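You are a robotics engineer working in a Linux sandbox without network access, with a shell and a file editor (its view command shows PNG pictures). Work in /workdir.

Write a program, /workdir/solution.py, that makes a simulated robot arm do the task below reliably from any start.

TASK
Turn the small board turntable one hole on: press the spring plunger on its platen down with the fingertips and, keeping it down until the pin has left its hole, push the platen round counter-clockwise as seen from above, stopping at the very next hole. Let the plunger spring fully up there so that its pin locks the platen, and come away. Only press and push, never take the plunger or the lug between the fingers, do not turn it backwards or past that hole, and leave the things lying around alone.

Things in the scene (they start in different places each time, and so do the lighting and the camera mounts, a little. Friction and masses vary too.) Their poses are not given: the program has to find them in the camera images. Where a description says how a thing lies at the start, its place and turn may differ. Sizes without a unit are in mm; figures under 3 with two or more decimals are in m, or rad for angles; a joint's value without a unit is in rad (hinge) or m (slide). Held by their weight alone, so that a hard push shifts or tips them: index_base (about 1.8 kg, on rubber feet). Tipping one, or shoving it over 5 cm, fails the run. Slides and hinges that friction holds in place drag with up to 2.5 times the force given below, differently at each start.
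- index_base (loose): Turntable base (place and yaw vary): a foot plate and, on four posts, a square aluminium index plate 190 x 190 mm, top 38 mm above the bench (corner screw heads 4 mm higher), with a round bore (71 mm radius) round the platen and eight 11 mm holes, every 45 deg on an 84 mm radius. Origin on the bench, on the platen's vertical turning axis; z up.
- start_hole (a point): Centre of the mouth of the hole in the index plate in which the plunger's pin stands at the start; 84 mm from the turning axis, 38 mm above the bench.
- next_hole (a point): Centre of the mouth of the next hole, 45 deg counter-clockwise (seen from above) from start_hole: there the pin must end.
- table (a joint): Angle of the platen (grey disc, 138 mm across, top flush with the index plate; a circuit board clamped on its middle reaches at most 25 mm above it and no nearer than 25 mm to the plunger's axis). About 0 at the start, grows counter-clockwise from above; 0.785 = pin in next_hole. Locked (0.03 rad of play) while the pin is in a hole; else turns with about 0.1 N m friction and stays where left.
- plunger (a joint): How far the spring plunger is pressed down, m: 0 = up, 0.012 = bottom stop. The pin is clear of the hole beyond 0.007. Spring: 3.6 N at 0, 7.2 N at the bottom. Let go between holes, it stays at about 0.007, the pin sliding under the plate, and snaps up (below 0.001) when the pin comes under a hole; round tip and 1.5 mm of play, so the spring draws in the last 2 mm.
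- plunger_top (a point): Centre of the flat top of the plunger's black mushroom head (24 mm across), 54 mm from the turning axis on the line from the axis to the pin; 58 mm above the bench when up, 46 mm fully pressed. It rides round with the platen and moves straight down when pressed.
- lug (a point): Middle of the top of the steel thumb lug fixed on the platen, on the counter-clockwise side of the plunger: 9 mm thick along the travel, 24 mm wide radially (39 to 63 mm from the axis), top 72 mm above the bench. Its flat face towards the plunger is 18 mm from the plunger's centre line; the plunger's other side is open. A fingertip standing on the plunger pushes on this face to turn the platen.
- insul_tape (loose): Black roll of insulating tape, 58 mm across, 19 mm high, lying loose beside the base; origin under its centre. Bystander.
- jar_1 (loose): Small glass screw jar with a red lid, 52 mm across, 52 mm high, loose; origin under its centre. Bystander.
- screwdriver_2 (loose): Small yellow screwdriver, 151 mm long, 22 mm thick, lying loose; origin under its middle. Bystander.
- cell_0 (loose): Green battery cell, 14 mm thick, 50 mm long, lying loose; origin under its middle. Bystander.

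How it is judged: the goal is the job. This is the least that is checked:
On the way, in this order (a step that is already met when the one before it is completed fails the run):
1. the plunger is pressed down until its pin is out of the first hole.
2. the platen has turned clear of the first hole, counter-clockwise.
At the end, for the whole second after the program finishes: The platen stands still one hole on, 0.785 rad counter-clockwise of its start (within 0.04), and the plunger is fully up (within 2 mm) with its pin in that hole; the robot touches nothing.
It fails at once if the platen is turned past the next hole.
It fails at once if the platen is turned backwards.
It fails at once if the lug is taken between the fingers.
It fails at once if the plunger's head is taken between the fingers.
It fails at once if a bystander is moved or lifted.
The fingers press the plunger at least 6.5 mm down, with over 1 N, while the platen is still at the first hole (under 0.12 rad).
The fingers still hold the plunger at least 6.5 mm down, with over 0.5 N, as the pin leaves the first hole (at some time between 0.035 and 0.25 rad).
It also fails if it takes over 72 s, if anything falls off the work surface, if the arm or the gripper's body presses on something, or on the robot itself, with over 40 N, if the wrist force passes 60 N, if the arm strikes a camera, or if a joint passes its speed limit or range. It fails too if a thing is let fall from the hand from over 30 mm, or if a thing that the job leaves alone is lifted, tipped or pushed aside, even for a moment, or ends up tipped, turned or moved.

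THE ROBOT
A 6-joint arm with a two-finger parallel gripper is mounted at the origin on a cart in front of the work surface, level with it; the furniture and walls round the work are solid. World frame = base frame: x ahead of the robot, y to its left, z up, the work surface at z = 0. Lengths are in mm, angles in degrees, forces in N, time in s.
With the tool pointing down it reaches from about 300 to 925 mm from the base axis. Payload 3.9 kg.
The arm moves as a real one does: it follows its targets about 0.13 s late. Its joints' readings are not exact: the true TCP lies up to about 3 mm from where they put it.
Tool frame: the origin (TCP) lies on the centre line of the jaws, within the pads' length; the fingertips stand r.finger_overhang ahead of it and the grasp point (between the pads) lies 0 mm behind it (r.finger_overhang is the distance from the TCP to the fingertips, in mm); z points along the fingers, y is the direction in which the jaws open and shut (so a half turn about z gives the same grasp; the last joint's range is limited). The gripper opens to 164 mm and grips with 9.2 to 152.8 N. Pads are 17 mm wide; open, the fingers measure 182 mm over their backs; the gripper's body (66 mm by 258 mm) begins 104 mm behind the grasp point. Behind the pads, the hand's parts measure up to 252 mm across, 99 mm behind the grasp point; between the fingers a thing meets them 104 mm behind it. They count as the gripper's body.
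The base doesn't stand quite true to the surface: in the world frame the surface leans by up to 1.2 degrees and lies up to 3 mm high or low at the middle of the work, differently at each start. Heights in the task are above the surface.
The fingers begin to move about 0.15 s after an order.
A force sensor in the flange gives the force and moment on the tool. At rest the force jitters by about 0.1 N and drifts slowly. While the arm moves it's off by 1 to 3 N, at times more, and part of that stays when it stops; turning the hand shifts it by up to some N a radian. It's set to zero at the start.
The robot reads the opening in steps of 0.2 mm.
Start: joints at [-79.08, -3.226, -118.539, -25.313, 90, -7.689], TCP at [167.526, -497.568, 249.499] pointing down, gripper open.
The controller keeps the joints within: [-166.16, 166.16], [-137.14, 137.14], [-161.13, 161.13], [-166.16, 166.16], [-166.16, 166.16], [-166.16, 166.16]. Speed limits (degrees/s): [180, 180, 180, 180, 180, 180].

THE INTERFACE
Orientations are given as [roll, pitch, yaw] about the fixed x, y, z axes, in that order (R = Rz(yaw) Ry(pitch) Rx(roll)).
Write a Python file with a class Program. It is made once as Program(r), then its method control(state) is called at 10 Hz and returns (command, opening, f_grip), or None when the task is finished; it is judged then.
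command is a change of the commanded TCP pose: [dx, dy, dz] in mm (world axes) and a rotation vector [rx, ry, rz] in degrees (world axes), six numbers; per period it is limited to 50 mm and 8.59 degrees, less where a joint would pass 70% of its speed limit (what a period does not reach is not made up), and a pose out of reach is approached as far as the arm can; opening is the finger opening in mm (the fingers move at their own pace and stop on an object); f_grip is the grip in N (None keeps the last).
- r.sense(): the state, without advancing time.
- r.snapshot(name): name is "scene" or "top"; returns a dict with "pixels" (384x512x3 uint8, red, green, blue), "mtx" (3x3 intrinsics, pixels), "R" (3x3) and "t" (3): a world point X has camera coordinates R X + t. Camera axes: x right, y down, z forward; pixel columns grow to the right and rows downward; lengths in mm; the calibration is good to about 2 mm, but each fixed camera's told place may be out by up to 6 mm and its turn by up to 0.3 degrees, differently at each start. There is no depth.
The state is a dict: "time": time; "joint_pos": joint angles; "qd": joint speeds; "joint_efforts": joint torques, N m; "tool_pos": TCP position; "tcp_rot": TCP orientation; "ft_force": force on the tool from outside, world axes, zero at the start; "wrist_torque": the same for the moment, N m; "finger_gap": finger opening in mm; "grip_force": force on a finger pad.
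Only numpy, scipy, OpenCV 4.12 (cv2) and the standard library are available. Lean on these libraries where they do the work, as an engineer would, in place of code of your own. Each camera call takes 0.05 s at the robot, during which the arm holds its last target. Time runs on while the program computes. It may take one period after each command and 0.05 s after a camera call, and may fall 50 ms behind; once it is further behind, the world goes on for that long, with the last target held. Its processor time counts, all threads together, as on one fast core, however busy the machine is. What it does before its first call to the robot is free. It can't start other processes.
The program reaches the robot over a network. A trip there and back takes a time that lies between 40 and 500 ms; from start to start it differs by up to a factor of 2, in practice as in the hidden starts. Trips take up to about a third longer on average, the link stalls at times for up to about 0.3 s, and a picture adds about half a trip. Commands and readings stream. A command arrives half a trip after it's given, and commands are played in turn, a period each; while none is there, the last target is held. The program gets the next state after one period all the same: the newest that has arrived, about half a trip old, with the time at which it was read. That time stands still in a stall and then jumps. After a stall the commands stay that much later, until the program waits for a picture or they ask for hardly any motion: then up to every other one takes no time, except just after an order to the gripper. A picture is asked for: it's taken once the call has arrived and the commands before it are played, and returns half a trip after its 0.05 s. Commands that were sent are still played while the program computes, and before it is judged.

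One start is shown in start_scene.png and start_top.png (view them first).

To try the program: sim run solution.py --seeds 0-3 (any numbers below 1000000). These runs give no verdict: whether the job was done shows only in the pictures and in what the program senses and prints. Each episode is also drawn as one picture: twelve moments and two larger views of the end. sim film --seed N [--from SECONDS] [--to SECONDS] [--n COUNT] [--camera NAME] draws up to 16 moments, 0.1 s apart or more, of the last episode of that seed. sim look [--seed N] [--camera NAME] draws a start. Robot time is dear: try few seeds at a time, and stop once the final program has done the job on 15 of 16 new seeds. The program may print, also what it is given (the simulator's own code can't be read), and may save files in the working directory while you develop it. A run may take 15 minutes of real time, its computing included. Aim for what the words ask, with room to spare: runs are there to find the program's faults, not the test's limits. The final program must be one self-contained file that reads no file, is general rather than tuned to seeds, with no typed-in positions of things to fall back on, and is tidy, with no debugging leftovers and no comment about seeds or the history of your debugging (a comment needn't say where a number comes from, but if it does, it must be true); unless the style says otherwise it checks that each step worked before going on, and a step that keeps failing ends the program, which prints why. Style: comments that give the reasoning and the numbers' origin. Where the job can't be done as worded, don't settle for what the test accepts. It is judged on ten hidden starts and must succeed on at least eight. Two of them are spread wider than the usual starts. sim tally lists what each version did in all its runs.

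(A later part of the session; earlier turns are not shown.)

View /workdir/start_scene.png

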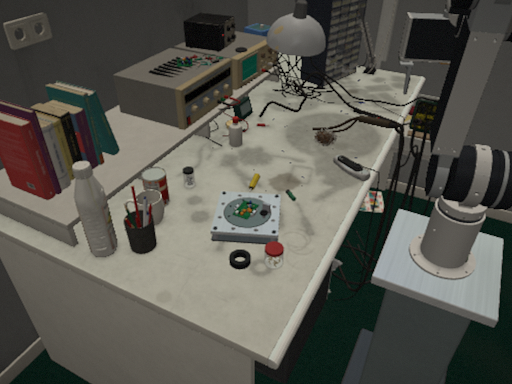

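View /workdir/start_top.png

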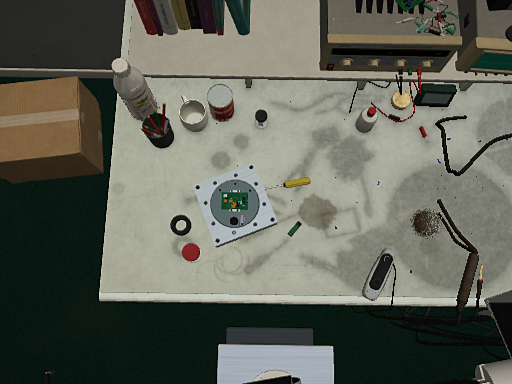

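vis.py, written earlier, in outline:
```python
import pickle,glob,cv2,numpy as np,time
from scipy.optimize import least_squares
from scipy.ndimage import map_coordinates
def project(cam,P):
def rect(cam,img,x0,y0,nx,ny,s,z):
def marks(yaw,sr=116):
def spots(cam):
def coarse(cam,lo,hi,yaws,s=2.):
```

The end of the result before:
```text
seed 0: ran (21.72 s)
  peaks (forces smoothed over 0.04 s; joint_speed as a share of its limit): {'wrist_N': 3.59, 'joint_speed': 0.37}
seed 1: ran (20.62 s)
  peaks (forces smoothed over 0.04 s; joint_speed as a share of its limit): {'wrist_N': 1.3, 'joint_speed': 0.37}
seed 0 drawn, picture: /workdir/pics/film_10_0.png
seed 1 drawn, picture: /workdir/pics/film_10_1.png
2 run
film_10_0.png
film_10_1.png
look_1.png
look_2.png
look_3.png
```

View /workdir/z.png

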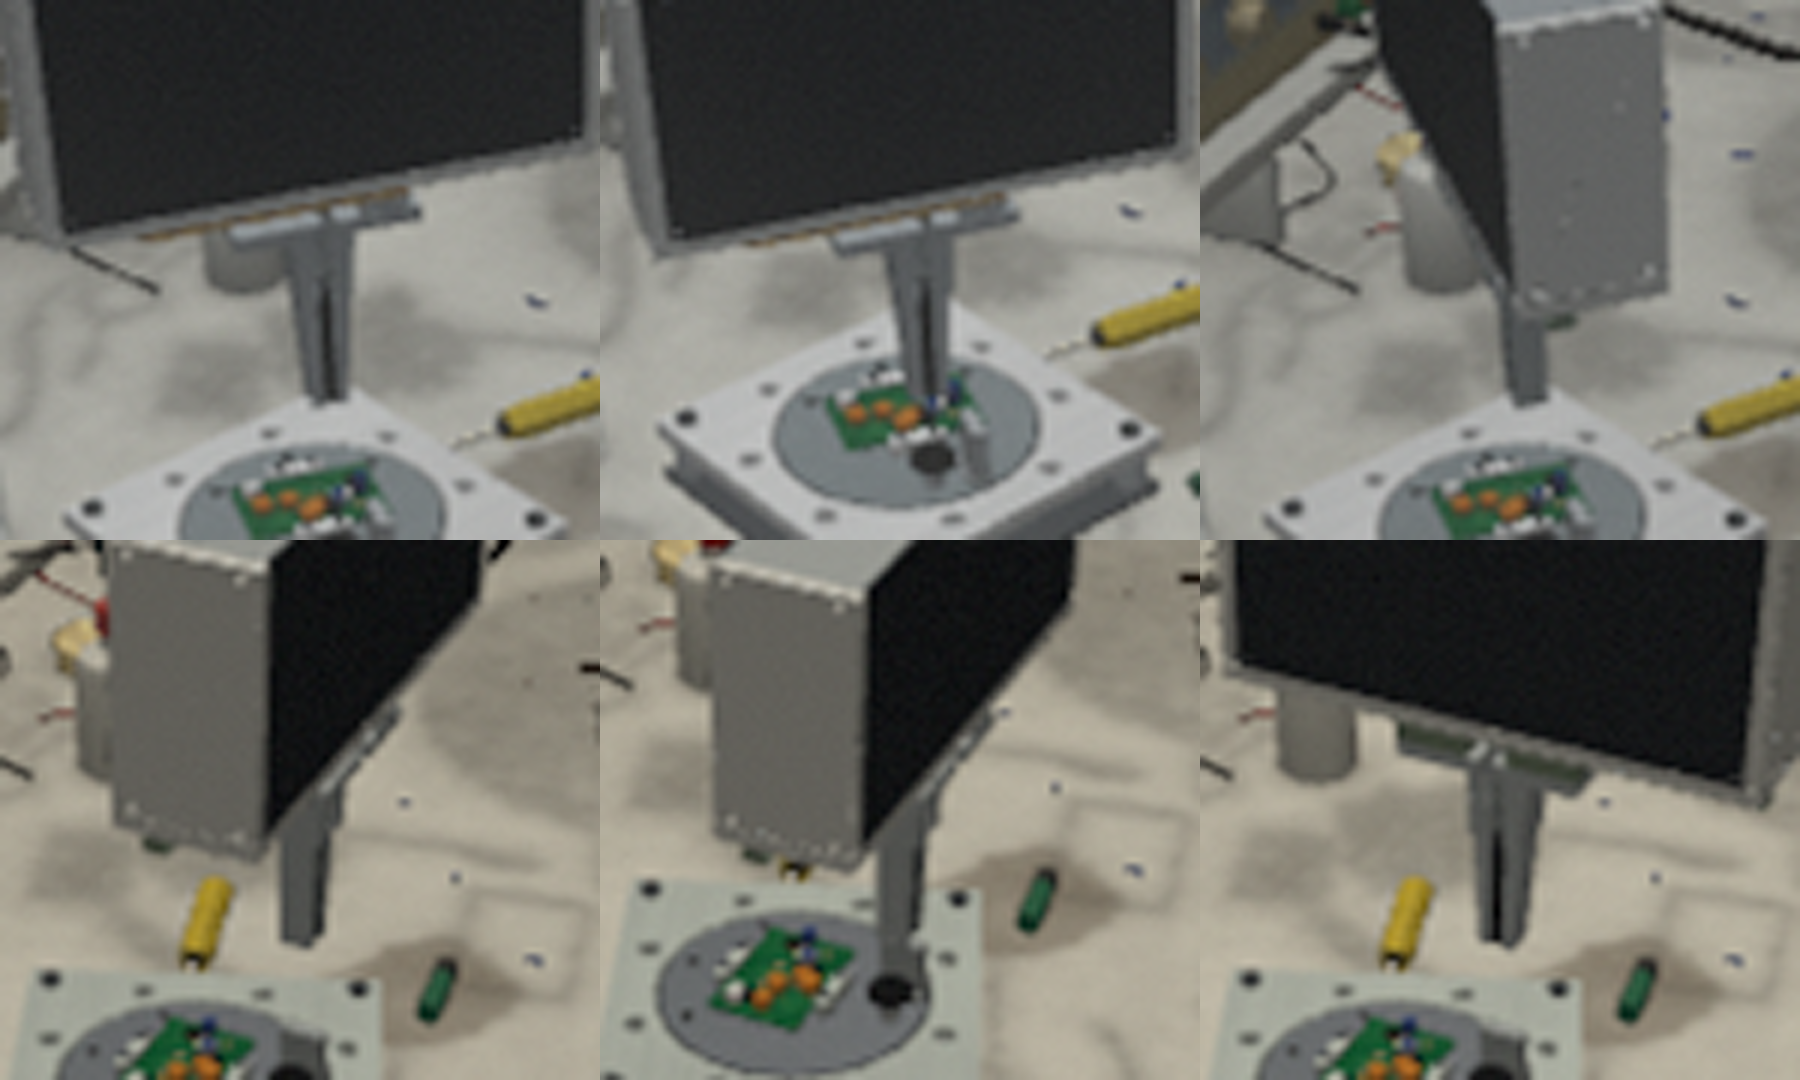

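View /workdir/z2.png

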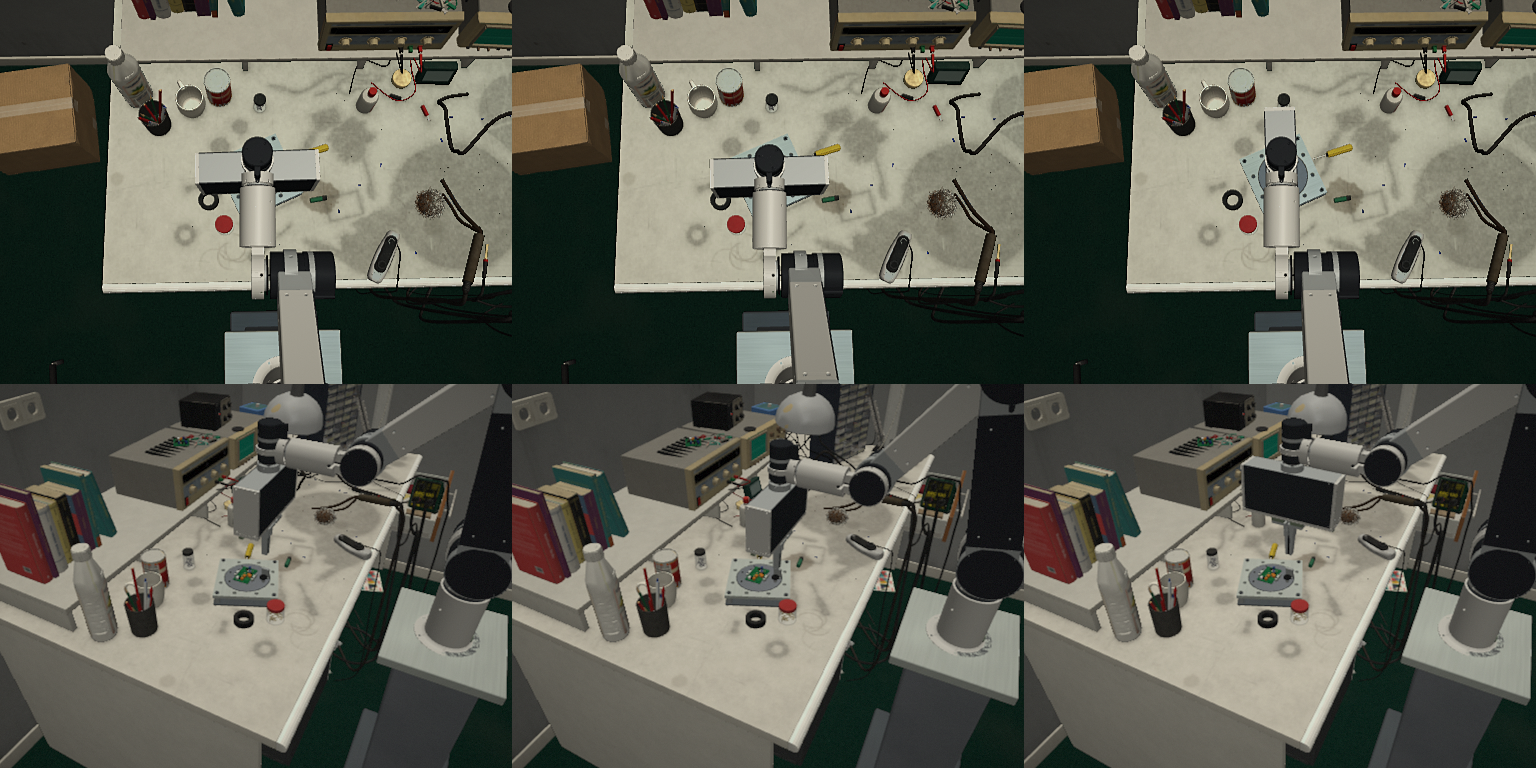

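```bash
cd /workdir; python - <<'E'
from vis import *
np.set_printoptions(suppress=True,linewidth=200,precision=2)
for f in sorted(glob.glob('data/h_*')):
    d=pickle.load(open(f,'rb'));print(f)
    for i,(st,q) in enumerate(d['log']):
        if i>=28 and(i%3==0 or i>84 and i<125): print(i,round(st['time'],2),q,st['tool_pos']-q[:3],st['ft_force'],st['wrist_torque'],round(st['finger_gap'],1))
E
python -c "import matplotlib"
```

View /workdir/pics/film_10_0.png

```text
data/h_1799223313573720290.pkl
30 4.03 [583.87  40.62 247.48 -47.72] [-51.38 -64.79   2.44] [-3.36  0.78 -0.19] [0.05 0.08 0.01] 0.4
33 4.39 [583.87  40.62 218.32 -47.72] [-11.17 -14.45  32.28] [-3.46  0.81 -0.27] [0.09 0.06 0.03] 0.4
36 4.69 [583.87  40.62 179.44 -47.72] [-0.64 -0.9  69.91] [-4.58  0.06 -0.77] [0.05 0.19 0.02] 0.4
39 4.98 [583.87  40.62 160.   -47.72] [ 0.49 -0.57 69.31] [-3.04 -0.24  0.65] [0.01 0.12 0.01] 0.4
42 5.26 [583.87  40.62 160.   -47.72] [ 0.35 -0.54 34.21] [-3.34 -0.65  0.33] [ 0.02  0.11 -0.  ] 0.4
45 5.57 [583.87  40.62 158.6  -47.72] [ 0.01 -0.55  5.8 ] [-3.92 -0.31 -0.54] [0.03 0.13 0.02] 0.4
48 7.21 [583.87  40.62 142.4  -47.72] [ 0.11 -0.4  18.08] [-3.6   0.02 -0.04] [0.02 0.11 0.01] 0.4
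51 7.48 [583.87  40.62 120.8  -47.72] [ 0.13 -0.44 39.45] [-3.05  0.25  0.11] [0.03 0.1  0.02] 0.4
54 7.82 [583.87  40.62 110.   -47.72] [ 0.14 -0.43 37.97] [-3.37  0.11  0.38] [0.01 0.11 0.02] 0.4
57 8.09 [583.87  40.62 110.   -47.72] [ 0.07 -0.43 18.4 ] [-3.61  0.6   0.38] [0.03 0.12 0.02] 0.4
60 8.4 [583.87  40.62 110.36 -47.07] [-0.01 -0.4   2.07] [-3.94 -0.09 -0.1 ] [0.02 0.14 0.  ] 0.4
63 9.93 [583.87  40.62 115.2  -38.36] [ 0.09 -0.46 -4.71] [-3.23 -0.08  0.08] [0.03 0.11 0.02] 0.4
66 10.28 [583.87  40.62 124.09 -22.37] [  0.04  -0.46 -13.65] [-3.22 -0.22  0.38] [-0.01  0.1   0.  ] 0.4
69 10.58 [583.87  40.62 135.    -2.72] [ -1.02  -0.39 -21.38] [-4.6  -0.42 -0.2 ] [0.02 0.15 0.01] 0.4
72 10.88 [583.87  40.62 145.91  16.92] [ -1.01  -0.44 -23.85] [-6.56 -1.44 -0.13] [-0.02  0.21  0.04] 0.4
75 11.17 [583.87  40.62 154.8   32.92] [ -0.95  -0.42 -22.64] [-9.38 -3.1  -1.02] [-0.11  0.29  0.05] 0.4
78 11.48 [583.87  40.62 159.64  41.62] [ -0.92  -0.39 -15.91] [-9.87 -5.95 -1.28] [-0.19  0.33  0.09] 0.4
81 11.74 [583.87  40.62 160.    42.28] [-0.93 -0.37 -8.32] [-9.8  -9.13 -0.44] [-0.26  0.33  0.11] 0.4
84 12.01 [583.87  40.62 160.    42.28] [-0.87 -0.36 -2.9 ] [ -9.92 -10.09  -1.1 ] [-0.31  0.32  0.13] 0.4
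85 12.11 [583.87  40.62 159.6   42.28] [-0.89 -0.4  -1.39] [-9.6  -9.71 -0.22] [-0.3   0.33  0.13] 0.4
86 13.56 [583.87  40.62 159.2   42.28] [ 0.08 -0.43  1.29] [-9.88 -9.83 -0.27] [-0.3   0.33  0.12] 0.4
87 13.66 [583.87  40.62 158.8   42.28] [ 0.08 -0.43  1.68] [-9.54 -9.76 -0.34] [-0.3   0.33  0.14] 0.4
88 13.76 [583.87  40.62 158.4   42.28] [ 0.09 -0.5   2.09] [-9.86 -9.61 -0.48] [-0.29  0.34  0.14] 0.4
89 13.88 [583.87  40.62 158.    42.28] [ 0.09 -0.49  2.47] [-9.61 -9.67 -0.74] [-0.3   0.33  0.13] 0.4
90 13.98 [583.87  40.62 157.6   42.28] [ 0.1  -0.43  2.89] [-9.72 -9.65 -0.34] [-0.3   0.33  0.14] 0.4
91 14.09 [583.87  40.62 157.2   42.28] [ 0.1  -0.44  3.29] [-9.81 -9.73 -0.61] [-0.3   0.33  0.11] 0.4
92 14.17 [583.87  40.62 156.8   42.28] [ 0.24 -0.46  3.8 ] [-9.89 -9.41 -0.23] [-0.29  0.33  0.14] 0.4
93 14.27 [583.87  40.62 156.4   42.28] [ 0.59 -0.48  4.31] [-10.39 -10.01  -0.15] [-0.3   0.33  0.13] 0.4
94 14.32 [583.87  40.62 156.    42.28] [ 0.74 -0.5   4.59] [-10.17  -9.62  -0.13] [-0.3   0.33  0.13] 0.4
95 14.42 [583.87  40.62 155.6   42.28] [ 0.68 -0.45  4.36] [-9.75 -9.67 -0.02] [-0.31  0.33  0.13] 0.4
96 14.58 [583.87  40.62 155.2   42.28] [ 0.31 -0.49  3.56] [-9.71 -9.83 -0.57] [-0.32  0.34  0.12] 0.4
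97 14.66 [583.87  40.62 154.8   42.28] [ 0.24 -0.46  3.56] [-10.05 -10.06  -0.43] [-0.31  0.33  0.13] 0.4
98 14.76 [583.87  40.62 154.4   42.28] [ 0.14 -0.43  3.42] [ -9.73 -10.03  -0.43] [-0.32  0.33  0.13] 0.4
99 14.86 [583.87  40.62 154.    42.28] [ 0.11 -0.43  3.36] [ -9.94 -10.12  -0.16] [-0.31  0.33  0.13] 0.4
100 14.97 [583.87  40.62 154.    42.28] [ 0.12 -0.47  2.9 ] [-9.73 -9.86 -0.18] [-0.31  0.33  0.11] 0.4
101 15.07 [583.87  40.62 154.    42.28] [ 0.09 -0.43  2.44] [ -9.85 -10.07   0.2 ] [-0.32  0.34  0.13] 0.4
102 15.18 [583.87  40.62 154.    42.28] [ 0.1  -0.43  2.09] [ -9.98 -10.     0.34] [-0.32  0.33  0.13] 0.4
103 15.29 [583.87  40.62 154.    42.28] [ 0.06 -0.44  1.58] [-9.94 -9.79  0.15] [-0.31  0.34  0.13] 0.4
104 15.39 [583.87  40.62 154.    42.28] [ 0.09 -0.44  1.22] [ -9.91 -10.27   0.07] [-0.32  0.34  0.14] 0.4
105 15.49 [584.17  40.62 154.    42.28] [-0.21 -0.45  0.8 ] [-10.05 -10.17  -0.06] [-0.31  0.34  0.12] 0.4
106 15.55 [584.47  40.62 154.    42.28] [-0.55 -0.44  0.6 ] [-10.04 -10.54  -0.27] [-0.32  0.34  0.13] 0.4
107 15.65 [584.77  40.62 154.    42.28] [-0.84 -0.44  0.48] [ -9.61 -10.46  -0.04] [-0.32  0.34  0.14] 0.4
108 15.77 [585.07  40.62 154.    42.28] [-1.13 -0.46  0.48] [ -9.69 -10.37   0.22] [-0.32  0.33  0.13] 0.4
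109 15.88 [585.37  40.62 154.    42.28] [-1.41 -0.47  0.5 ] [ -9.74 -10.27   0.28] [-0.31  0.32  0.13] 0.4
110 15.97 [585.67  40.62 154.    42.28] [-1.72 -0.46  0.47] [-9.94 -9.88  0.05] [-0.32  0.33  0.12] 0.4
111 16.09 [585.97  40.62 154.    42.28] [-2.04 -0.45  0.36] [ -9.76 -10.06   0.21] [-0.31  0.33  0.12] 0.4
112 16.18 [586.27  40.62 154.    42.28] [-2.39 -0.43  0.07] [ -9.87 -10.21  -0.02] [-0.32  0.32  0.13] 0.4
113 16.28 [586.57  40.62 154.    42.28] [-2.7  -0.46 -0.23] [-10.27  -9.9   -0.28] [-0.31  0.35  0.13] 0.4
114 16.39 [586.87  40.62 154.    42.28] [-2.34 -0.48  0.08] [-10.24 -10.16   0.23] [-0.31  0.33  0.13] 0.4
115 16.48 [587.17  40.62 154.    42.28] [-2.15 -0.51  0.3 ] [-9.74 -9.59 -0.14] [-0.3   0.32  0.13] 0.4
116 16.57 [587.47  40.62 154.    42.28] [-2.05 -0.56  0.39] [-9.81 -9.79 -0.26] [-0.3   0.33  0.12] 0.4
117 16.67 [587.77  40.62 154.    42.28] [-2.06 -0.56  0.44] [-9.88 -9.65 -0.17] [-0.31  0.34  0.12] 0.4
118 16.77 [588.07  40.62 154.    42.28] [-2.04 -0.59  0.43] [-10.15  -9.91  -0.43] [-0.31  0.35  0.13] 0.4
119 16.88 [588.37  40.62 154.    42.28] [-1.99 -0.56  0.45] [-9.57 -9.93 -0.18] [-0.32  0.32  0.13] 0.4
120 16.98 [588.37  40.62 154.    42.28] [-1.69 -0.56  0.45] [-9.54 -9.87 -0.02] [-0.31  0.35  0.14] 0.4
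121 17.08 [588.37  40.62 154.    42.28] [-1.36 -0.6   0.47] [-9.73 -9.89  0.17] [-0.32  0.34  0.13] 0.4
122 17.17 [588.37  40.62 154.    42.28] [-1.11 -0.61  0.47] [ -9.99 -10.01   0.05] [-0.32  0.33  0.13] 0.4
123 17.23 [588.37  40.62 154.    42.28] [-0.89 -0.6   0.48] [-10.09 -10.43   0.15] [-0.33  0.33  0.13] 0.4
124 17.27 [588.37  40.62 154.    42.28] [-0.82 -0.61  0.47] [-9.95 -9.92 -0.38] [-0.32  0.33  0.14] 0.4
126 17.49 [588.37  40.32 154.    42.28] [-0.15 -0.17  0.44] [-10.08 -10.59  -0.4 ] [-0.33  0.33  0.14] 0.4
129 17.85 [588.37  39.87 154.    42.28] [0.1  0.32 0.49] [-10.43 -10.27  -1.08] [-0.32  0.34  0.13] 0.4
132 18.16 [588.37  39.42 154.    42.28] [0.1  0.77 0.48] [-10.33 -10.43  -0.49] [-0.33  0.35  0.13] 0.4
135 18.49 [588.37  38.97 154.    42.28] [0.09 0.99 0.48] [-10.09 -10.28  -0.34] [-0.32  0.33  0.13] 0.4
138 18.77 [588.37  38.52 154.    42.28] [0.15 0.64 0.47] [-10.35 -10.03  -0.51] [-0.31  0.34  0.13] 0.4
141 19.08 [588.37  38.37 154.    42.28] [0.18 0.22 0.45] [ -9.94 -10.09  -0.38] [-0.32  0.31  0.13] 0.4
144 19.38 [588.37  38.37 154.    42.28] [ 0.21 -0.18  0.47] [-10.13  -9.64  -0.3 ] [-0.31  0.33  0.12] 0.4
147 19.68 [588.37  38.37 154.    42.28] [ 0.25 -0.46  0.47] [-9.77 -9.66 -0.35] [-0.31  0.32  0.13] 0.4
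150 19.91 [588.37  38.37 154.    42.28] [ 0.26 -0.44  0.5 ] [-9.74 -9.73 -0.4 ] [-0.32  0.33  0.13] 0.4
data/h_1799223315522679871.pkl
30 3.84 [522.83  63.19 247.48   0.57] [-25.71 -38.28   2.39] [2.15 6.53 0.04] [ 0.11 -0.07  0.1 ] 0.4
33 4.07 [522.83  63.19 218.32   0.57] [ -8.2  -12.11  32.04] [2.85 7.68 0.05] [ 0.15 -0.07  0.11] 0.4
36 4.44 [522.83  63.19 179.44   0.57] [ 1.01 -0.58 67.1 ] [2.06 6.02 1.65] [ 0.06 -0.03  0.09] 0.4
39 4.76 [522.83  63.19 160.     0.57] [ 0.59 -0.49 53.05] [2.36 6.06 0.87] [ 0.06 -0.03  0.11] 0.4
42 5.05 [522.83  63.19 160.     0.57] [ 0.37 -0.52 16.9 ] [ 1.42  6.54 -0.21] [ 0.06 -0.03  0.11] 0.4
45 5.32 [522.83  63.19 158.6    0.57] [ 0.12 -0.5   2.91] [1.99 6.62 0.4 ] [ 0.06 -0.02  0.13] 0.4
48 6.67 [522.83  63.19 142.4    0.57] [ 0.09 -0.39 18.21] [1.57 6.37 1.05] [ 0.05 -0.02  0.1 ] 0.4
51 6.95 [522.83  63.19 120.8    0.57] [ 0.23 -0.4  35.77] [1.84 6.88 1.13] [ 0.06 -0.02  0.13] 0.4
54 7.24 [522.83  63.19 110.     0.57] [ 0.15 -0.39 31.19] [1.88 6.3  0.04] [ 0.05 -0.02  0.11] 0.4
57 7.54 [522.83  63.19 110.     0.57] [ 0.02 -0.38 10.34] [1.68 6.5  0.05] [ 0.06 -0.02  0.12] 0.4
60 7.87 [522.83  63.19 110.36   1.22] [ 0.08 -0.36  0.49] [2.15 6.45 0.61] [ 0.06 -0.02  0.11] 0.4
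63 9.16 [522.83  63.19 115.2    9.93] [ 0.1  -0.39 -4.58] [2.26 6.36 0.83] [ 0.05 -0.04  0.11] 0.4
66 9.45 [522.83  63.19 124.09  25.93] [ -0.7   -0.36 -13.33] [2.04 6.59 0.29] [ 0.07 -0.03  0.1 ] 0.4
69 9.73 [522.83  63.19 135.    45.57] [ -1.    -0.36 -19.03] [1.68 7.5  0.03] [ 0.07 -0.02  0.12] 0.4
72 10.06 [522.83  63.19 145.91  65.21] [ -0.95  -0.41 -19.81] [ 0.86  9.33 -0.19] [0.07 0.   0.13] 0.4
75 10.33 [522.83  63.19 154.8   81.21] [ -0.89  -0.38 -18.56] [-0.57  9.51 -0.77] [ 0.08 -0.    0.15] 0.4
78 10.62 [522.83  63.19 159.64  89.92] [ -0.88  -0.39 -13.05] [-2.07  9.7  -1.22] [0.07 0.03 0.14] 0.4
81 10.93 [522.83  63.19 160.    90.57] [-0.9  -0.4  -5.92] [-4.19 10.01 -0.31] [0.08 0.02 0.13] 0.4
84 11.22 [522.83  63.19 160.    90.57] [-0.85 -0.35 -1.48] [-4.95  9.89  0.06] [0.07 0.03 0.14] 0.4
85 11.35 [522.83  63.19 159.6   90.57] [-0.52 -0.37  0.01] [-4.57 10.02 -0.56] [0.08 0.03 0.12] 0.4
86 12.53 [522.83  63.19 159.2   90.57] [ 0.08 -0.39  1.4 ] [-4.79  9.43 -0.49] [0.07 0.02 0.12] 0.4
87 12.63 [522.83  63.19 158.8   90.57] [ 0.09 -0.38  1.81] [-4.94  9.58 -0.11] [0.08 0.03 0.12] 0.4
88 12.73 [522.83  63.19 158.4   90.57] [ 0.07 -0.41  2.18] [-4.93  9.55 -0.29] [0.08 0.03 0.13] 0.4
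89 12.87 [522.83  63.19 158.    90.57] [ 0.09 -0.4   2.59] [-4.93  9.56 -0.42] [0.08 0.04 0.13] 0.4
90 12.97 [522.83  63.19 157.6   90.57] [ 0.09 -0.39  2.99] [-4.84  9.64 -0.42] [0.08 0.02 0.13] 0.4
91 13.07 [522.83  63.19 157.2   90.57] [ 0.41 -0.4   3.61] [-4.9   9.62 -0.04] [0.07 0.03 0.13] 0.4
92 13.17 [522.83  63.19 156.8   90.57] [ 0.81 -0.37  3.92] [-5.08 10.    0.23] [0.06 0.02 0.13] 0.4
93 13.27 [522.83  63.19 156.4   90.57] [ 0.65 -0.38  3.6 ] [-4.76 10.31 -0.09] [0.07 0.04 0.11] 0.4
94 13.36 [522.83  63.19 156.    90.57] [ 0.45 -0.41  3.33] [-4.74  9.81  0.24] [0.09 0.02 0.12] 0.4
95 13.46 [522.83  63.19 155.6   90.57] [ 0.29 -0.37  3.09] [-4.58 10.08  0.42] [0.1  0.03 0.12] 0.4
96 13.54 [522.83  63.19 155.2   90.57] [ 0.21 -0.39  3.06] [-4.7  10.12  0.38] [0.09 0.02 0.12] 0.4
97 13.65 [522.83  63.19 154.8   90.57] [ 0.14 -0.38  2.99] [-4.57 10.05  0.27] [0.1  0.05 0.12] 0.4
98 13.77 [522.83  63.19 154.4   90.57] [ 0.13 -0.38  2.92] [-4.59 10.23 -0.04] [0.08 0.03 0.11] 0.4
99 13.87 [522.83  63.19 154.    90.57] [ 0.13 -0.38  2.91] [-4.48 10.48 -0.12] [0.09 0.03 0.11] 0.4
100 13.96 [522.83  63.19 154.    90.57] [ 0.12 -0.39  2.51] [-5.14 10.27 -0.07] [0.08 0.02 0.12] 0.4
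101 14.06 [522.83  63.19 154.    90.57] [ 0.1  -0.38  2.1 ] [-4.73 10.29 -0.08] [0.1  0.02 0.14] 0.4
102 14.07 [522.83  63.19 154.    90.57] [ 0.14 -0.38  2.1 ] [-4.86 10.47  0.3 ] [0.1  0.04 0.12] 0.4
103 14.18 [522.83  63.19 154.    90.57] [ 0.09 -0.4   1.63] [-4.79 10.23  0.37] [0.09 0.02 0.12] 0.4
104 14.35 [522.83  63.19 154.    90.57] [ 0.09 -0.36  0.93] [-4.94  9.93  0.37] [0.09 0.02 0.13] 0.4
105 14.47 [523.13  63.19 154.    90.57] [-0.22 -0.38  0.67] [-5.28 10.21 -0.05] [0.09 0.02 0.13] 0.4
106 14.57 [523.43  63.19 154.    90.57] [-0.5  -0.4   0.65] [-5.51  9.89  0.26] [0.09 0.03 0.13] 0.4
107 14.67 [523.73  63.19 154.    90.57] [-0.79 -0.42  0.63] [-5.04 10.06  0.17] [0.1  0.03 0.13] 0.4
108 14.75 [524.03  63.19 154.    90.57] [-1.12 -0.38  0.61] [-5.06  9.86  0.09] [0.08 0.03 0.12] 0.4
109 14.86 [524.33  63.19 154.    90.57] [-1.42 -0.37  0.61] [-5.06 10.1   0.08] [0.09 0.03 0.14] 0.4
110 14.95 [524.63  63.19 154.    90.57] [-1.75 -0.37  0.48] [-5.27 10.04  0.25] [0.1  0.04 0.13] 0.4
111 15.03 [524.93  63.19 154.    90.57] [-2.03 -0.39  0.32] [-5.15  9.79  0.39] [0.09 0.02 0.13] 0.4
112 15.13 [525.23  63.19 154.    90.57] [-2.46 -0.38 -0.05] [-5.43  9.64  0.31] [0.1  0.06 0.12] 0.4
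113 15.19 [525.53  63.19 154.    90.57] [-2.56 -0.4  -0.08] [-5.32  9.59  0.04] [0.08 0.04 0.13] 0.4
114 15.32 [525.83  63.19 154.    90.57] [-2.04 -0.4   0.31] [-5.01  9.79 -0.16] [0.08 0.02 0.13] 0.4
115 15.44 [526.13  63.19 154.    90.57] [-1.76 -0.39  0.53] [-4.83  9.73  0.48] [0.09 0.02 0.12] 0.4
116 15.51 [526.43  63.19 154.    90.57] [-1.75 -0.39  0.61] [-5.08  9.94  0.1 ] [0.08 0.03 0.12] 0.4
117 15.6 [526.73  63.19 154.    90.57] [-1.7  -0.43  0.67] [-5.26  9.49 -0.14] [0.08 0.04 0.13] 0.4
118 15.7 [527.03  63.19 154.    90.57] [-1.73 -0.42  0.66] [-5.35  9.36 -0.33] [0.08 0.04 0.12] 0.4
119 15.86 [527.33  63.19 154.    90.57] [-1.6  -0.44  0.62] [-5.82 10.01 -0.23] [0.08 0.04 0.13] 0.4
120 15.97 [527.33  63.19 154.    90.57] [-1.29 -0.45  0.58] [-5.78 10.05 -0.1 ] [0.08 0.03 0.14] 0.4
121 16.06 [527.33  63.19 154.    90.57] [-0.99 -0.41  0.64] [-5.69  9.53 -0.27] [0.09 0.04 0.13] 0.4
122 16.16 [527.33  63.19 154.    90.57] [-0.74 -0.44  0.58] [-5.63  9.7  -0.2 ] [0.07 0.03 0.14] 0.4
123 16.23 [527.33  63.19 154.    90.57] [-0.52 -0.44  0.59] [-5.78  9.7   0.14] [0.09 0.02 0.12] 0.4
124 16.33 [527.33  63.19 154.    90.57] [-0.23 -0.43  0.59] [-5.55  9.86  0.17] [0.08 0.03 0.14] 0.4
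126 16.56 [527.33  62.89 154.    90.57] [ 0.08 -0.19  0.58] [-5.66  9.71 -0.32] [0.08 0.03 0.13] 0.4
129 16.87 [527.33  62.44 154.    90.57] [0.07 0.3  0.58] [-5.51  9.55  0.16] [0.09 0.03 0.14] 0.4
132 17.17 [527.33  61.99 154.    90.57] [0.1  0.75 0.62] [-5.9   9.31  0.06] [0.09 0.03 0.14] 0.4
135 17.47 [527.33  61.54 154.    90.57] [0.14 0.75 0.57] [-5.43  9.86  0.06] [0.08 0.03 0.12] 0.4
138 17.77 [527.33  61.09 154.    90.57] [0.24 0.48 0.61] [-5.6  10.02  0.04] [0.08 0.03 0.14] 0.4
141 18.07 [527.33  60.94 154.    90.57] [0.29 0.17 0.62] [-5.45 10.46  0.25] [0.09 0.02 0.14] 0.4
144 18.32 [527.33  60.94 154.    90.57] [ 0.32 -0.21  0.65] [-5.38  9.96  0.41] [0.1  0.03 0.13] 0.4
147 18.62 [527.33  60.94 154.    90.57] [ 0.14 -0.39  0.63] [-5.03 10.27  0.07] [0.08 0.02 0.13] 0.4
150 18.95 [527.33  60.94 154.    90.57] [ 0.05 -0.41  0.56] [-5.01  9.99 -0.07] [0.1  0.03 0.14] 0.4
Traceback (most recent call last):
  File "<string>", line 1, in <module>
    import matplotlib
ModuleNotFoundError: No module named 'matplotlib'
```

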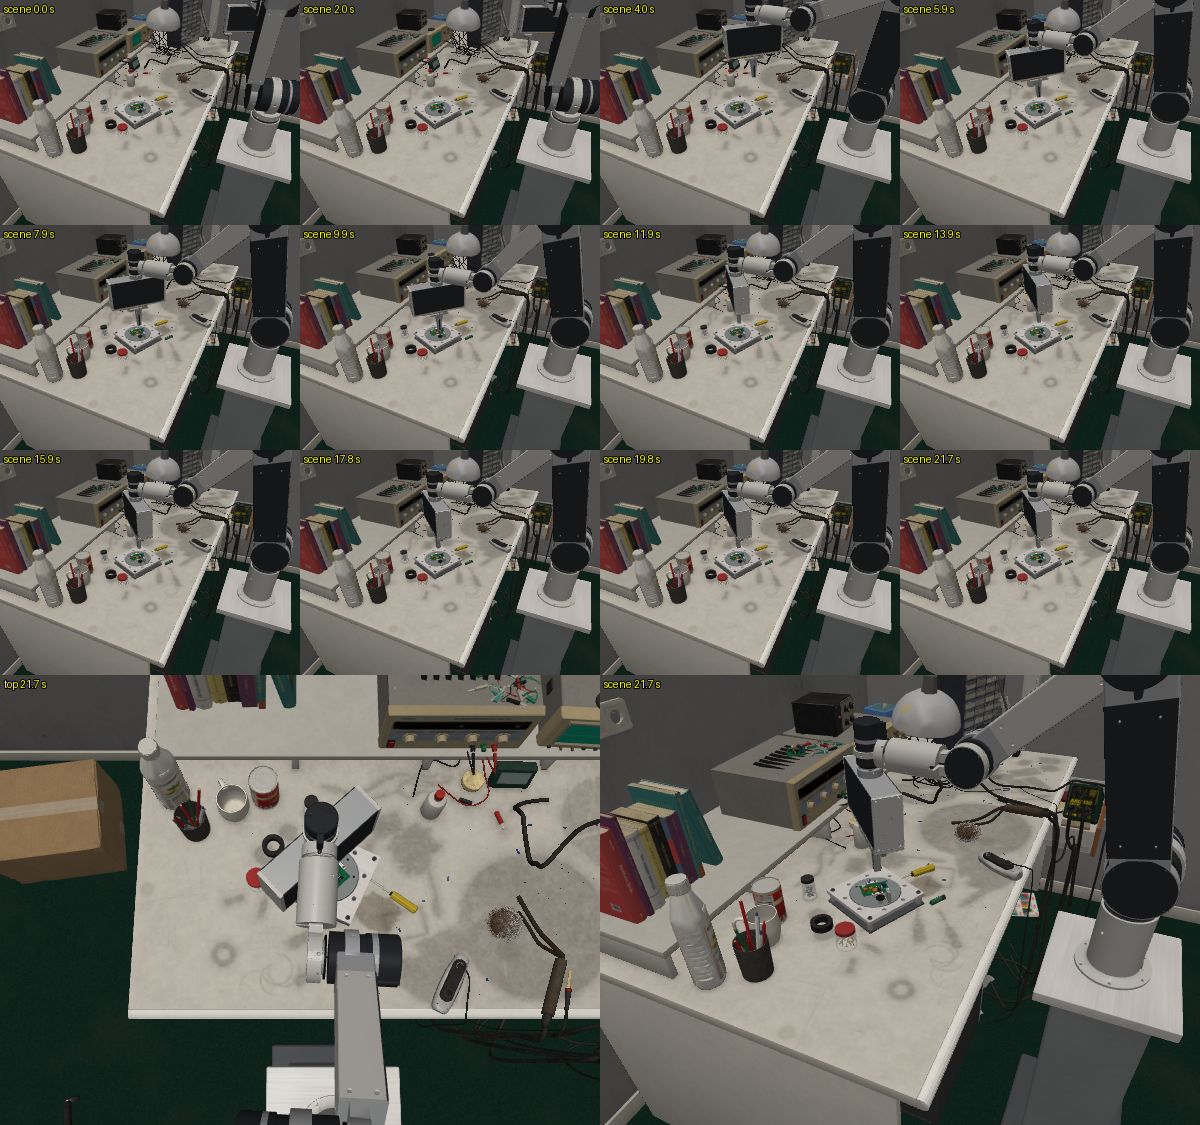

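```bash
cd /workdir; cat > solution.py <<'E'
"""Index the board turntable one hole counter-clockwise.

The fingers stay shut throughout and serve as one blunt stylus:
  1. find the index plate's hole pattern and the plunger in both cameras;
  2. hover and correct the scene camera against the fingertips;
  3. feel for the plunger's top, then for the lug's face;
  4. press the plunger and push the lug round, well clear of the first hole;
  5. rise off the plunger and creep on until the pin snaps in, so that the
     mechanism itself, not the arm's accuracy, stops the platen at the hole;
  6. feel that the plunger is fully up, and come away.
Units: mm, rad, N, s.
"""
import cv2
import numpy as np
from scipy.optimize import least_squares

# Turntable, from the task description.
PITCH = np.pi / 4
HOLE_R, PLATE_Z, SCREW_Z = 84.0, 38.0, 42.0
PLUNGER_R, PLUNGER_Z, HEAD_R = 54.0, 58.0, 12.0
LUG_FACE, LUG_Z = 18.0, 72.0
# Measured in the top camera's pictures: the corner screws' radius, and that
# the holes lie half a pitch off the plate's diagonals.
SCREW_R = 117.3

# Shut fingers: pads 17 wide, each finger (182 - 164) / 2 = 9 thick at the tip.
# Their backs taper (estimated from pictures) while their sides are straight,
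# so it is the sides that push the lug: the jaw axis is kept radial.
TIP_HALF_WIDTH, TIP_HALF_THICK, TAPER = 8.5, 9.0, 0.06
GRIP = 20.0

PERIOD = 0.1
# A command shows in the readings some 0.7 s later (measured), so the arm runs
# on by about that long after a touch; this sets the feeling speeds.
LAG = 0.8
SPRING_SPEED = 4.0      # 3 mm of run-on, within the 7 mm that keep the pin in
RIGID_SPEED = 1.2       # 1 mm of run-on, taken up by the arm's give
TOUCH = 2.0             # 4 x the slow-motion force error, under the 3.6 N preload
PRESS_DEPTH = 9.7       # about midway between pin clear (7) and bottom stop (12)
RELEASE_ANGLE = 0.6     # 15 mm of pin travel short of the next hole
TRIES = 3


class Failure(Exception):
    """A step did not work; the message says why."""


def unit(angle):
    return np.array([np.cos(angle), np.sin(angle), 0.0])


# ---------------------------------------------------------------- vision

def project(cam, points):
    q = (np.asarray(points) @ cam["R"].T + cam["t"]) @ cam["mtx"].T
    return q[..., :2] / q[..., 2:]


def camera_place(cam):
    return -cam["R"].T @ cam["t"]


def landmarks(yaw):
    """The eight holes and four screw heads, relative to the base's origin."""
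    holes = [HOLE_R * unit(yaw + PITCH * (k + 0.5)) + [0, 0, PLATE_Z] for k in range(8)]
    screws = [SCREW_R * unit(yaw + PITCH * (2 * k + 1)) + [0, 0, SCREW_Z] for k in range(4)]
    return np.array(holes + screws)


def dark_spots(cam):
    """How much darker than its surroundings each small spot is.

    A ratio, so that the lighting drops out. The holes are 4 pixels across.
    """
    grey = cv2.cvtColor(cam["pixels"], cv2.COLOR_RGB2GRAY).astype(np.float32)
    disc = cv2.getStructuringElement(cv2.MORPH_ELLIPSE, (7, 7))
    around = cv2.morphologyEx(grey, cv2.MORPH_CLOSE, disc)
    return (around - grey) / (around + 20)


def find_plate(cam, low, high, yaws):
    """Origin and yaw of the base, searched for in the box low..high (x, y)."""
    spots = dark_spots(cam)

    # Coarse: warp onto the plate's plane and slide the pattern over it.
    cell, pad = 2.0, 65                     # the pad, in cells, covers SCREW_R
    nx, ny = ((np.asarray(high) - low) / cell).astype(int)
    R, corner = cam["R"], np.append(np.asarray(low) - pad * cell, PLATE_Z)
    warp = cam["mtx"] @ np.column_stack([R[:, 0] * cell, R[:, 1] * cell, R @ corner + cam["t"]])
    plan = cv2.warpPerspective(spots, warp, (nx + 2 * pad, ny + 2 * pad),
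                               flags=cv2.INTER_LINEAR | cv2.WARP_INVERSE_MAP)
    # Capped, so that a few black specks cannot outvote twelve real marks, and
    # high-passed, so that generally busy patches score nothing.
    plan = np.minimum(cv2.GaussianBlur(plan, (0, 0), 1), 0.3)
    plan -= cv2.GaussianBlur(plan, (0, 0), 4)
    matches = []
    for yaw in yaws:
        shifts = pad + np.rint(landmarks(yaw)[:, :2] / cell).astype(int)
        votes = sum(plan[j:j + ny, i:i + nx] for i, j in shifts) / len(shifts)
        _, score, _, at = cv2.minMaxLoc(votes)
        matches.append((score, at, yaw))
    score, at, yaw = max(matches)
    if score < 0.1:                         # measured: plate 0.13-0.2, clutter < 0.09
        raise Failure("the index plate's hole pattern is not in the picture")
    origin = np.append(low + cell * np.array(at), 0.0)

    # Fine: centre each mark by mean shift, then fit robustly, because the lug
    # can hide a hole from the scene camera.
    seen = project(cam, origin + landmarks(yaw))
    window = np.mgrid[-4:5, -4:5].reshape(2, -1).T
    for _ in range(5):
        px = np.rint(seen).astype(int)[:, None] + window
        px = np.clip(px, 0, np.array(spots.shape[::-1]) - 1)
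        near = np.exp(-((px - seen[:, None]) ** 2).sum(-1) / 8)
        weight = spots[px[..., 1], px[..., 0]] ** 2 * near + 1e-9
        seen = (px * weight[..., None]).sum(1) / weight.sum(1)[:, None]
    fit = least_squares(lambda p: (project(cam, landmarks(p[2]) + [p[0], p[1], 0]) - seen).ravel(),
                        [origin[0], origin[1], yaw], loss="cauchy", f_scale=0.5)
    if (np.linalg.norm(fit.fun.reshape(-1, 2), axis=1) < 1.0).sum() < 8:
        raise Failure("too few holes and screws fit the index plate")
    return np.append(fit.x[:2], 0.0), fit.x[2]


def find_plunger(cam, origin, yaw):
    """Bearing of the start hole: the one with the black head in front of it."""
    bearings = yaw + PITCH * (np.arange(8) + 0.5)
    heads = [origin + PLUNGER_R * unit(a) + [0, 0, PLUNGER_Z] for a in bearings]
    value = cam["pixels"].max(axis=2)
    shades = np.array([cv2.getRectSubPix(value, (5, 5), tuple(uv)).mean()
                       for uv in project(cam, heads)])
    if shades.min() > 0.7 * np.median(shades):
        raise Failure("the plunger's head is at none of the eight holes")
    return bearings[shades.argmin()]


def fingertip_shift(cam, empty, tip, yaw):
    """Pixels by which the shut fingertips appear off their calculated place.

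    `empty` is the same camera's picture from before the hand came.
    """
    zoom = 4                                # quarter pixels, about 0.7 mm
    reach = 12                              # pixels searched, over 30 mm
    side, above, below = 9, 12, 6           # template, pixels round the tip
    u, v = np.rint(project(cam, tip)).astype(int)

    def patch(pixels):
        part = pixels[v - above - reach:v + below + reach, u - side - reach:u + side + reach]
        return cv2.resize(part.astype(np.float32), None, fx=zoom, fy=zoom)

    now, before = patch(cam["pixels"]), patch(empty["pixels"])
    before *= np.median(now / (before + 1), axis=(0, 1))
    # +1 where a pixel looks like the fingers, -1 where it looks as it did
    # before, and 0 where the two cannot be told apart.
    change = np.linalg.norm(now - before, axis=2)
    changed = change > 40                   # well above the pixel noise
    if changed.sum() < 30 * zoom ** 2:
        raise Failure("the fingers are not in the scene camera's picture")
    unlike = np.linalg.norm(now - np.median(now[changed], axis=0), axis=2)
    evidence = np.clip(2 * (change - unlike) / (change + unlike + 10), -1, 1)

    corners = [tip + sx * TIP_HALF_WIDTH * unit(yaw) + [0, 0, h]
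               + sy * (TIP_HALF_THICK + TAPER * h) * unit(yaw + np.pi / 2)
               for sx in (-1, 1) for sy in (-1, 1) for h in (0, 70)]
    outline = (project(cam, corners) - [u - side, v - above] + 0.5) * zoom - 0.5
    template = np.full(((above + below) * zoom, 2 * side * zoom), -1, np.float32)
    cv2.fillConvexPoly(template, cv2.convexHull(np.rint(outline).astype(np.int32)), 1)
    match = cv2.matchTemplate(evidence.astype(np.float32), template, cv2.TM_CCORR)
    _, score, _, at = cv2.minMaxLoc(match / template.size)
    if score < 0.5:
        raise Failure("the fingertips cannot be made out in the scene camera")
    return np.array(at) / zoom - reach


def sight_line(cam, point, sigma, shift=(0.0, 0.0)):
    """Weighted linear equations that put the base's origin on a line of sight.

    `point` is where this camera put the origin, `shift` its pixel error.
    """
    pixel = project(cam, point + [0, 0, PLATE_Z]) - shift
    ray = cam["R"].T @ np.linalg.solve(cam["mtx"], np.append(pixel, 1.0))
    across = (np.eye(3) - np.outer(ray, ray) / (ray @ ray)) / sigma
    return across, across @ (camera_place(cam) - [0, 0, PLATE_Z])


def triangulate(lines, height, sigma):
    """Least-squares origin from lines of sight and the bench's height."""
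    A = np.vstack([a for a, _ in lines] + [[0, 0, 1 / sigma]])
    b = np.concatenate([b for _, b in lines] + [[height / sigma]])
    return np.linalg.lstsq(A, b, rcond=None)[0]


# ---------------------------------------------------------------- the robot

class Program:
    """The steps are generators that yield one command per period.

    A pose is [x, y, z, yaw] of the fingertips, the tool pointing down.
    """

    def __init__(self, r):
        self.r = r
        self.state = r.sense()
        self.pose = self.measured()         # the commanded pose
        self.steps = self.run()

    def control(self, state):
        self.state = state
        return next(self.steps, None)

    # ---- motion

    def measured(self):
        x, y, z = self.state["tool_pos"]
        return np.array([x, y, z - self.r.finger_overhang, np.radians(self.state["tcp_rot"][2])])

    def command(self, pose):
        d = pose - self.pose
        self.pose = np.array(pose)
        return [d[0], d[1], d[2], 0.0, 0.0, np.degrees(d[3])], 0.0, GRIP

    def follow(self, path, seconds, stop=None):
        """Ease along path(0..1); returns True if stop() cut the move short."""
        n = max(2, int(np.ceil(seconds / PERIOD)))
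        for u in np.arange(1, n + 1) / n:
            if stop and stop():
                return True
            yield self.command(path(u * u * (3 - 2 * u)))
        return False

    def move(self, goal, speed, stop=None):
        """A straight move at this mean speed, turning at 0.8 rad/s at most."""
        start, d = self.pose, goal - self.pose
        seconds = max(np.linalg.norm(d[:3]) / speed, abs(d[3]) / 0.8)
        return (yield from self.follow(lambda u: start + u * d, seconds, stop))

    def rise_to(self, z, speed):
        yield from self.move(np.array([*self.pose[:2], z, self.pose[3]]), speed)

    def settle(self):
        """Wait until the readings show the arm at rest; returns the mean force.

        Every touch is judged against such a fresh mean, because moving and
        turning the hand shift the force sensor's zero by several N.
        """
        begun, recent = self.state["time"], []
        while True:
            yield self.command(self.pose)
            if not recent or self.state["time"] > recent[-1]["time"]:
                recent = recent[-3:] + [self.state]
            waited = self.state["time"] - begun
            still = np.ptp([s["tool_pos"] for s in recent], axis=0).max() < 0.3
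            turning = np.abs(self.state["qd"]).max() > 1.0
            if waited > 3.0 or (waited > LAG and len(recent) == 4 and still and not turning):
                return np.mean([s["ft_force"] for s in recent], axis=0)

    def creep(self, goal, speed, touched):
        """Go steadily towards goal; returns the pose at which touched() came true, or None.

        Force and pose are read together, so the lag does not spoil that pose.
        """
        n = max(1, int(np.ceil(np.linalg.norm((goal - self.pose)[:3]) / (speed * PERIOD))))
        trailing = [goal] * int(LAG / PERIOD)
        for pose in [*np.linspace(self.pose, goal, n + 1)[1:], *trailing]:
            yield self.command(pose)
            if touched():
                return self.measured()
        return None

    def load(self, zero, direction):
        return (self.state["ft_force"] - zero) @ direction

    def on_platen(self, angle, ahead, height):
        """Pose with the platen at `angle`: the tips `ahead` of the plunger's
        centre towards the lug and `height` above its top when it is up."""
        a = self.bearing + angle
        tip = self.origin + PLUNGER_R * unit(a) + ahead * unit(a + np.pi / 2)
        return np.array([tip[0], tip[1], tip[2] + PLUNGER_Z + height, self.work_yaw + angle])

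    def forward(self, angle):
        return unit(self.bearing + angle + np.pi / 2)

    # ---- the steps

    def run(self):
        try:
            for step in (self.look, self.sight_fingers, self.touch_plunger, self.touch_lug,
                         self.press, self.turn, self.latch):
                yield from self.attempt(step)
            print("Done: the plunger is up with its pin in the next hole.")
        except Failure as why:
            print(f"Gave up: {why}.")
        # Straight up, slowly at first so that the plunger is let up gently.
        yield from self.rise_to(max(self.pose[2], LUG_Z + 10), 20)
        yield from self.rise_to(max(self.pose[2], 160), 100)
        yield from self.settle()

    def attempt(self, step):
        for _ in range(TRIES - 1):
            try:
                return (yield from step())
            except Failure as why:
                print(f"Trying again: {why}.")
        yield from step()

    def look(self):
        """Locate the turntable while the arm is still out of both pictures."""
        yield self.command(self.pose)
        self.top, self.scene = self.r.snapshot("top"), self.r.snapshot("scene")
        # The bench in front of the robot; the plate repeats every 90 degrees.
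        in_top, yaw = find_plate(self.top, [300, -450], [900, 500], np.radians(np.arange(0, 90, 2.5)))
        self.bearing = find_plunger(self.top, in_top, yaw)
        self.in_scene, _ = find_plate(self.scene, in_top[:2] - 45, in_top[:2] + 45, [yaw])
        # 6 mm and 0.3 degrees at 1.4 m make about 5.5 mm rms per camera.
        self.lines = [sight_line(self.top, in_top, 5.5), sight_line(self.scene, self.in_scene, 5.5)]
        self.origin = triangulate(self.lines, 0.0, 2.5)
        self.work_yaw = self.jaws_along(self.bearing, turning=PITCH)

    def jaws_along(self, bearing, turning=0.0):
        """Of the two yaws with the jaw axis along bearing, the one that keeps
        the last joint nearer mid-range while the hand turns on by `turning`."""
        middle = np.arctan2(self.origin[1], self.origin[0]) - turning / 2
        return middle + (bearing - middle) % np.pi - np.pi / 2

    def sight_fingers(self):
        """Hover over the plunger and see how far out the scene camera is.

        The told calibration leaves errors as large as the 9.5 mm between
        fingers and lug. Seeing fingers and plate in one camera cancels its
        error and the arm's. (The hand hides the fingers from the top camera.)
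        """
        hover = self.on_platen(0.0, 0.0, 90.0)
        # Broadside to the camera, or the hand's long body hides the fingers.
        view = hover[:3] - camera_place(self.scene)
        broadside = np.arctan2(view[1], view[0])
        hover[3] = self.work_yaw + (broadside - self.work_yaw + np.pi / 2) % np.pi - np.pi / 2
        # Cross the bench at the present height, above the things lying on it.
        yield from self.move(np.array([*hover[:2], self.pose[2], hover[3]]), 250)
        yield from self.move(hover, 100)
        yield from self.settle()
        here = self.measured()
        here[3] += 2 * np.pi * round((hover[3] - here[3]) / (2 * np.pi))
        self.pose = here                    # drops the offset between orders and readings
        if np.linalg.norm((here - hover)[:3]) > 5 or self.state["finger_gap"] > 2:
            raise Failure("the hand did not arrive over the plunger with its fingers shut")
        shift = fingertip_shift(self.r.snapshot("scene"), self.scene, here[:3], here[3])
        self.lines[1] = sight_line(self.scene, self.in_scene, 1.2, shift)
        # Bench height and lean and the arm's error: about 2.5 mm rms together.
        self.origin = triangulate(self.lines, 0.0, 2.5)

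    def feel_down(self, angle, ahead, lowest):
        """Height of what lies below, above the plunger's expected top, or None."""
        zero = yield from self.settle()
        hit = yield from self.creep(self.on_platen(angle, ahead, lowest), SPRING_SPEED,
                                    lambda: self.load(zero, [0, 0, 1]) > TOUCH)
        return None if hit is None else hit[2] - self.origin[2] - PLUNGER_Z

    def touch_plunger(self):
        """Feel the plunger's height, which also fixes the distance along the
        scene camera's line of sight."""
        ahead = -2.0                        # still on the head, further from the lug
        yield from self.move(self.on_platen(0.0, ahead, LUG_Z - PLUNGER_Z + 12), 70)
        zero = yield from self.settle()
        # Bench and arm together may be 8 mm out in height.
        blocked = yield from self.move(self.on_platen(0.0, ahead, 9.0), 12,
                                       lambda: self.load(zero, [0, 0, 1]) > 3 * TOUCH)
        height = None if blocked else (yield from self.feel_down(0.0, ahead, -10.0))
        if height is None:
            yield from self.rise_to(LUG_Z + 20, 30)
            raise Failure("the plunger's top is not where the cameras put it")
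        self.origin = triangulate(self.lines, self.origin[2] + height, 0.05)
        yield from self.rise_to(self.origin[2] + PLUNGER_Z + 3, 15)

    def touch_lug(self):
        """Slide over the plunger's head until the fingers meet the lug."""
        expected, doubt = LUG_FACE - TIP_HALF_WIDTH, 5.0
        yield from self.move(self.on_platen(0.0, expected - doubt, 3.0), 12)
        zero = yield from self.settle()
        hit = yield from self.creep(self.on_platen(0.0, expected + doubt + 2, 3.0), RIGID_SPEED,
                                    lambda: self.load(zero, -self.forward(0.0)) > TOUCH)
        if hit is None:
            raise Failure("the lug is not beside the plunger")
        # The lug is a better witness than the cameras in this direction.
        self.ahead = expected
        miss = (hit - self.on_platen(0.0, expected, 3.0))[:3] @ self.forward(0.0)
        self.origin = self.origin + miss * self.forward(0.0)
        # A hair off the lug, so that it neither rubs nor binds the pin.
        yield from self.move(self.on_platen(0.0, expected - 0.7, 3.0), 10)

    def press(self):
        self.zero = yield from self.settle()
        yield from self.move(self.on_platen(0.0, self.ahead - 0.7, -PRESS_DEPTH), 9)
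        force = (yield from self.settle())[2] - self.zero[2]
        depth = self.origin[2] + PLUNGER_Z - self.measured()[2]
        # The spring should give 6.5 N here; much more is something solid.
        if depth < 8.0 or not 4.0 < force < 14.0:
            yield from self.rise_to(self.origin[2] + PLUNGER_Z + 3, 15)
            raise Failure(f"pressing {depth:.1f} mm took {force:.1f} N, unlike the plunger's spring")

    def turn(self):
        """Carry the pressed plunger round the axis, the hand turning with the lug."""
        yield from self.follow(lambda u: self.on_platen(u * RELEASE_ANGLE, self.ahead - 0.7 * max(0, 1 - 10 * u), -PRESS_DEPTH), 4.0)
        yield from self.settle()

    def latch(self):
        h = -1.5
        yield from self.move(self.on_platen(RELEASE_ANGLE, self.ahead, h), 10)
        yield from self.move(self.on_platen(RELEASE_ANGLE, self.ahead - 2, h), 10)
        zero = yield from self.settle()
        a0, a1 = RELEASE_ANGLE - 2 / 54, PITCH - 0.11
        yield from self.follow(lambda u: self.on_platen(a0 + u * (a1 - a0), self.ahead, h), 1.5)
        yield from self.creep(self.on_platen(PITCH + 0.08, self.ahead, h), RIGID_SPEED, lambda: self.load(zero, -self.forward(PITCH)) > 11)
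        yield from self.rise_to(self.origin[2] + PLUNGER_Z + 3, 15)
        yield from self.move(self.on_platen(PITCH, 2, 3), 15)
        print((yield from self.feel_down(PITCH, 2, -4)))
E
cat > t1.py <<'E'
import pickle,glob,numpy as np
from solution import *
np.set_printoptions(suppress=True,precision=2)
for f in sorted(glob.glob('data/h_*')):
    d=pickle.load(open(f,'rb'))
    for p in d['pics']:
        st=p['st']
        try: print(fingertip_shift(p['scene'],d['scene'],st['tool_pos']-[0,0,11],np.radians(st['tcp_rot'][2])),st['tcp_rot'])
        except Failure as e: print(e)
for f in sorted(glob.glob('data/c_*')):
    d=pickle.load(open(f,'rb'))
    o,y=find_plate(d['top'], [300, -450], [900, 500], np.radians(np.arange(0, 90, 2.5)))
    o2,y2=find_plate(d['scene'],o[:2]-45,o[:2]+45,[y])
    print(o,o2-o,np.degrees(y2-y),np.degrees(find_plunger(d['top'],o,y)))
E
python t1.py
```

```text
[2.75 0.75] [-180.     -0.    -47.72]
[2.75 1.  ] [180.    -0.   -47.72]
[3.  1.5] [180.     0.    42.28]
[-1.    1.75] [180.    -0.     0.57]
[-1.    2.25] [-180.     -0.      0.57]
[-0.75  1.5 ] [-180.      0.     90.57]
[621.59 -62.98   0.  ] [-11.54  17.73   0.  ] 0.1733316145397329 136.28002955308804
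[576.88  63.73   0.  ] [4.66 1.85 0.  ] 0.4648226869150609 180.57266033822663
[529.06  27.96   0.  ] [2.41 7.62 0.  ] -0.15545426955763286 161.81719234911097
[620.19   0.66   0.  ] [-12.14   1.24   0.  ] 0.0960670616263913 132.27418593760555
[513.09  25.81   0.  ] [ 4.72 -9.89  0.  ] 0.47810345456866726 135.5805083320932
[489.6  123.89   0.  ] [ 4.49 -2.26  0.  ] 0.4170385585594635 146.11118897600045
[572.45  50.46   0.  ] [9.72 1.12 0.  ] 0.07175270857397377 151.23230690512412
[570.59 199.16   0.  ] [-2.96 -0.48  0.  ] -0.5117224778960209 143.43918709953545
```

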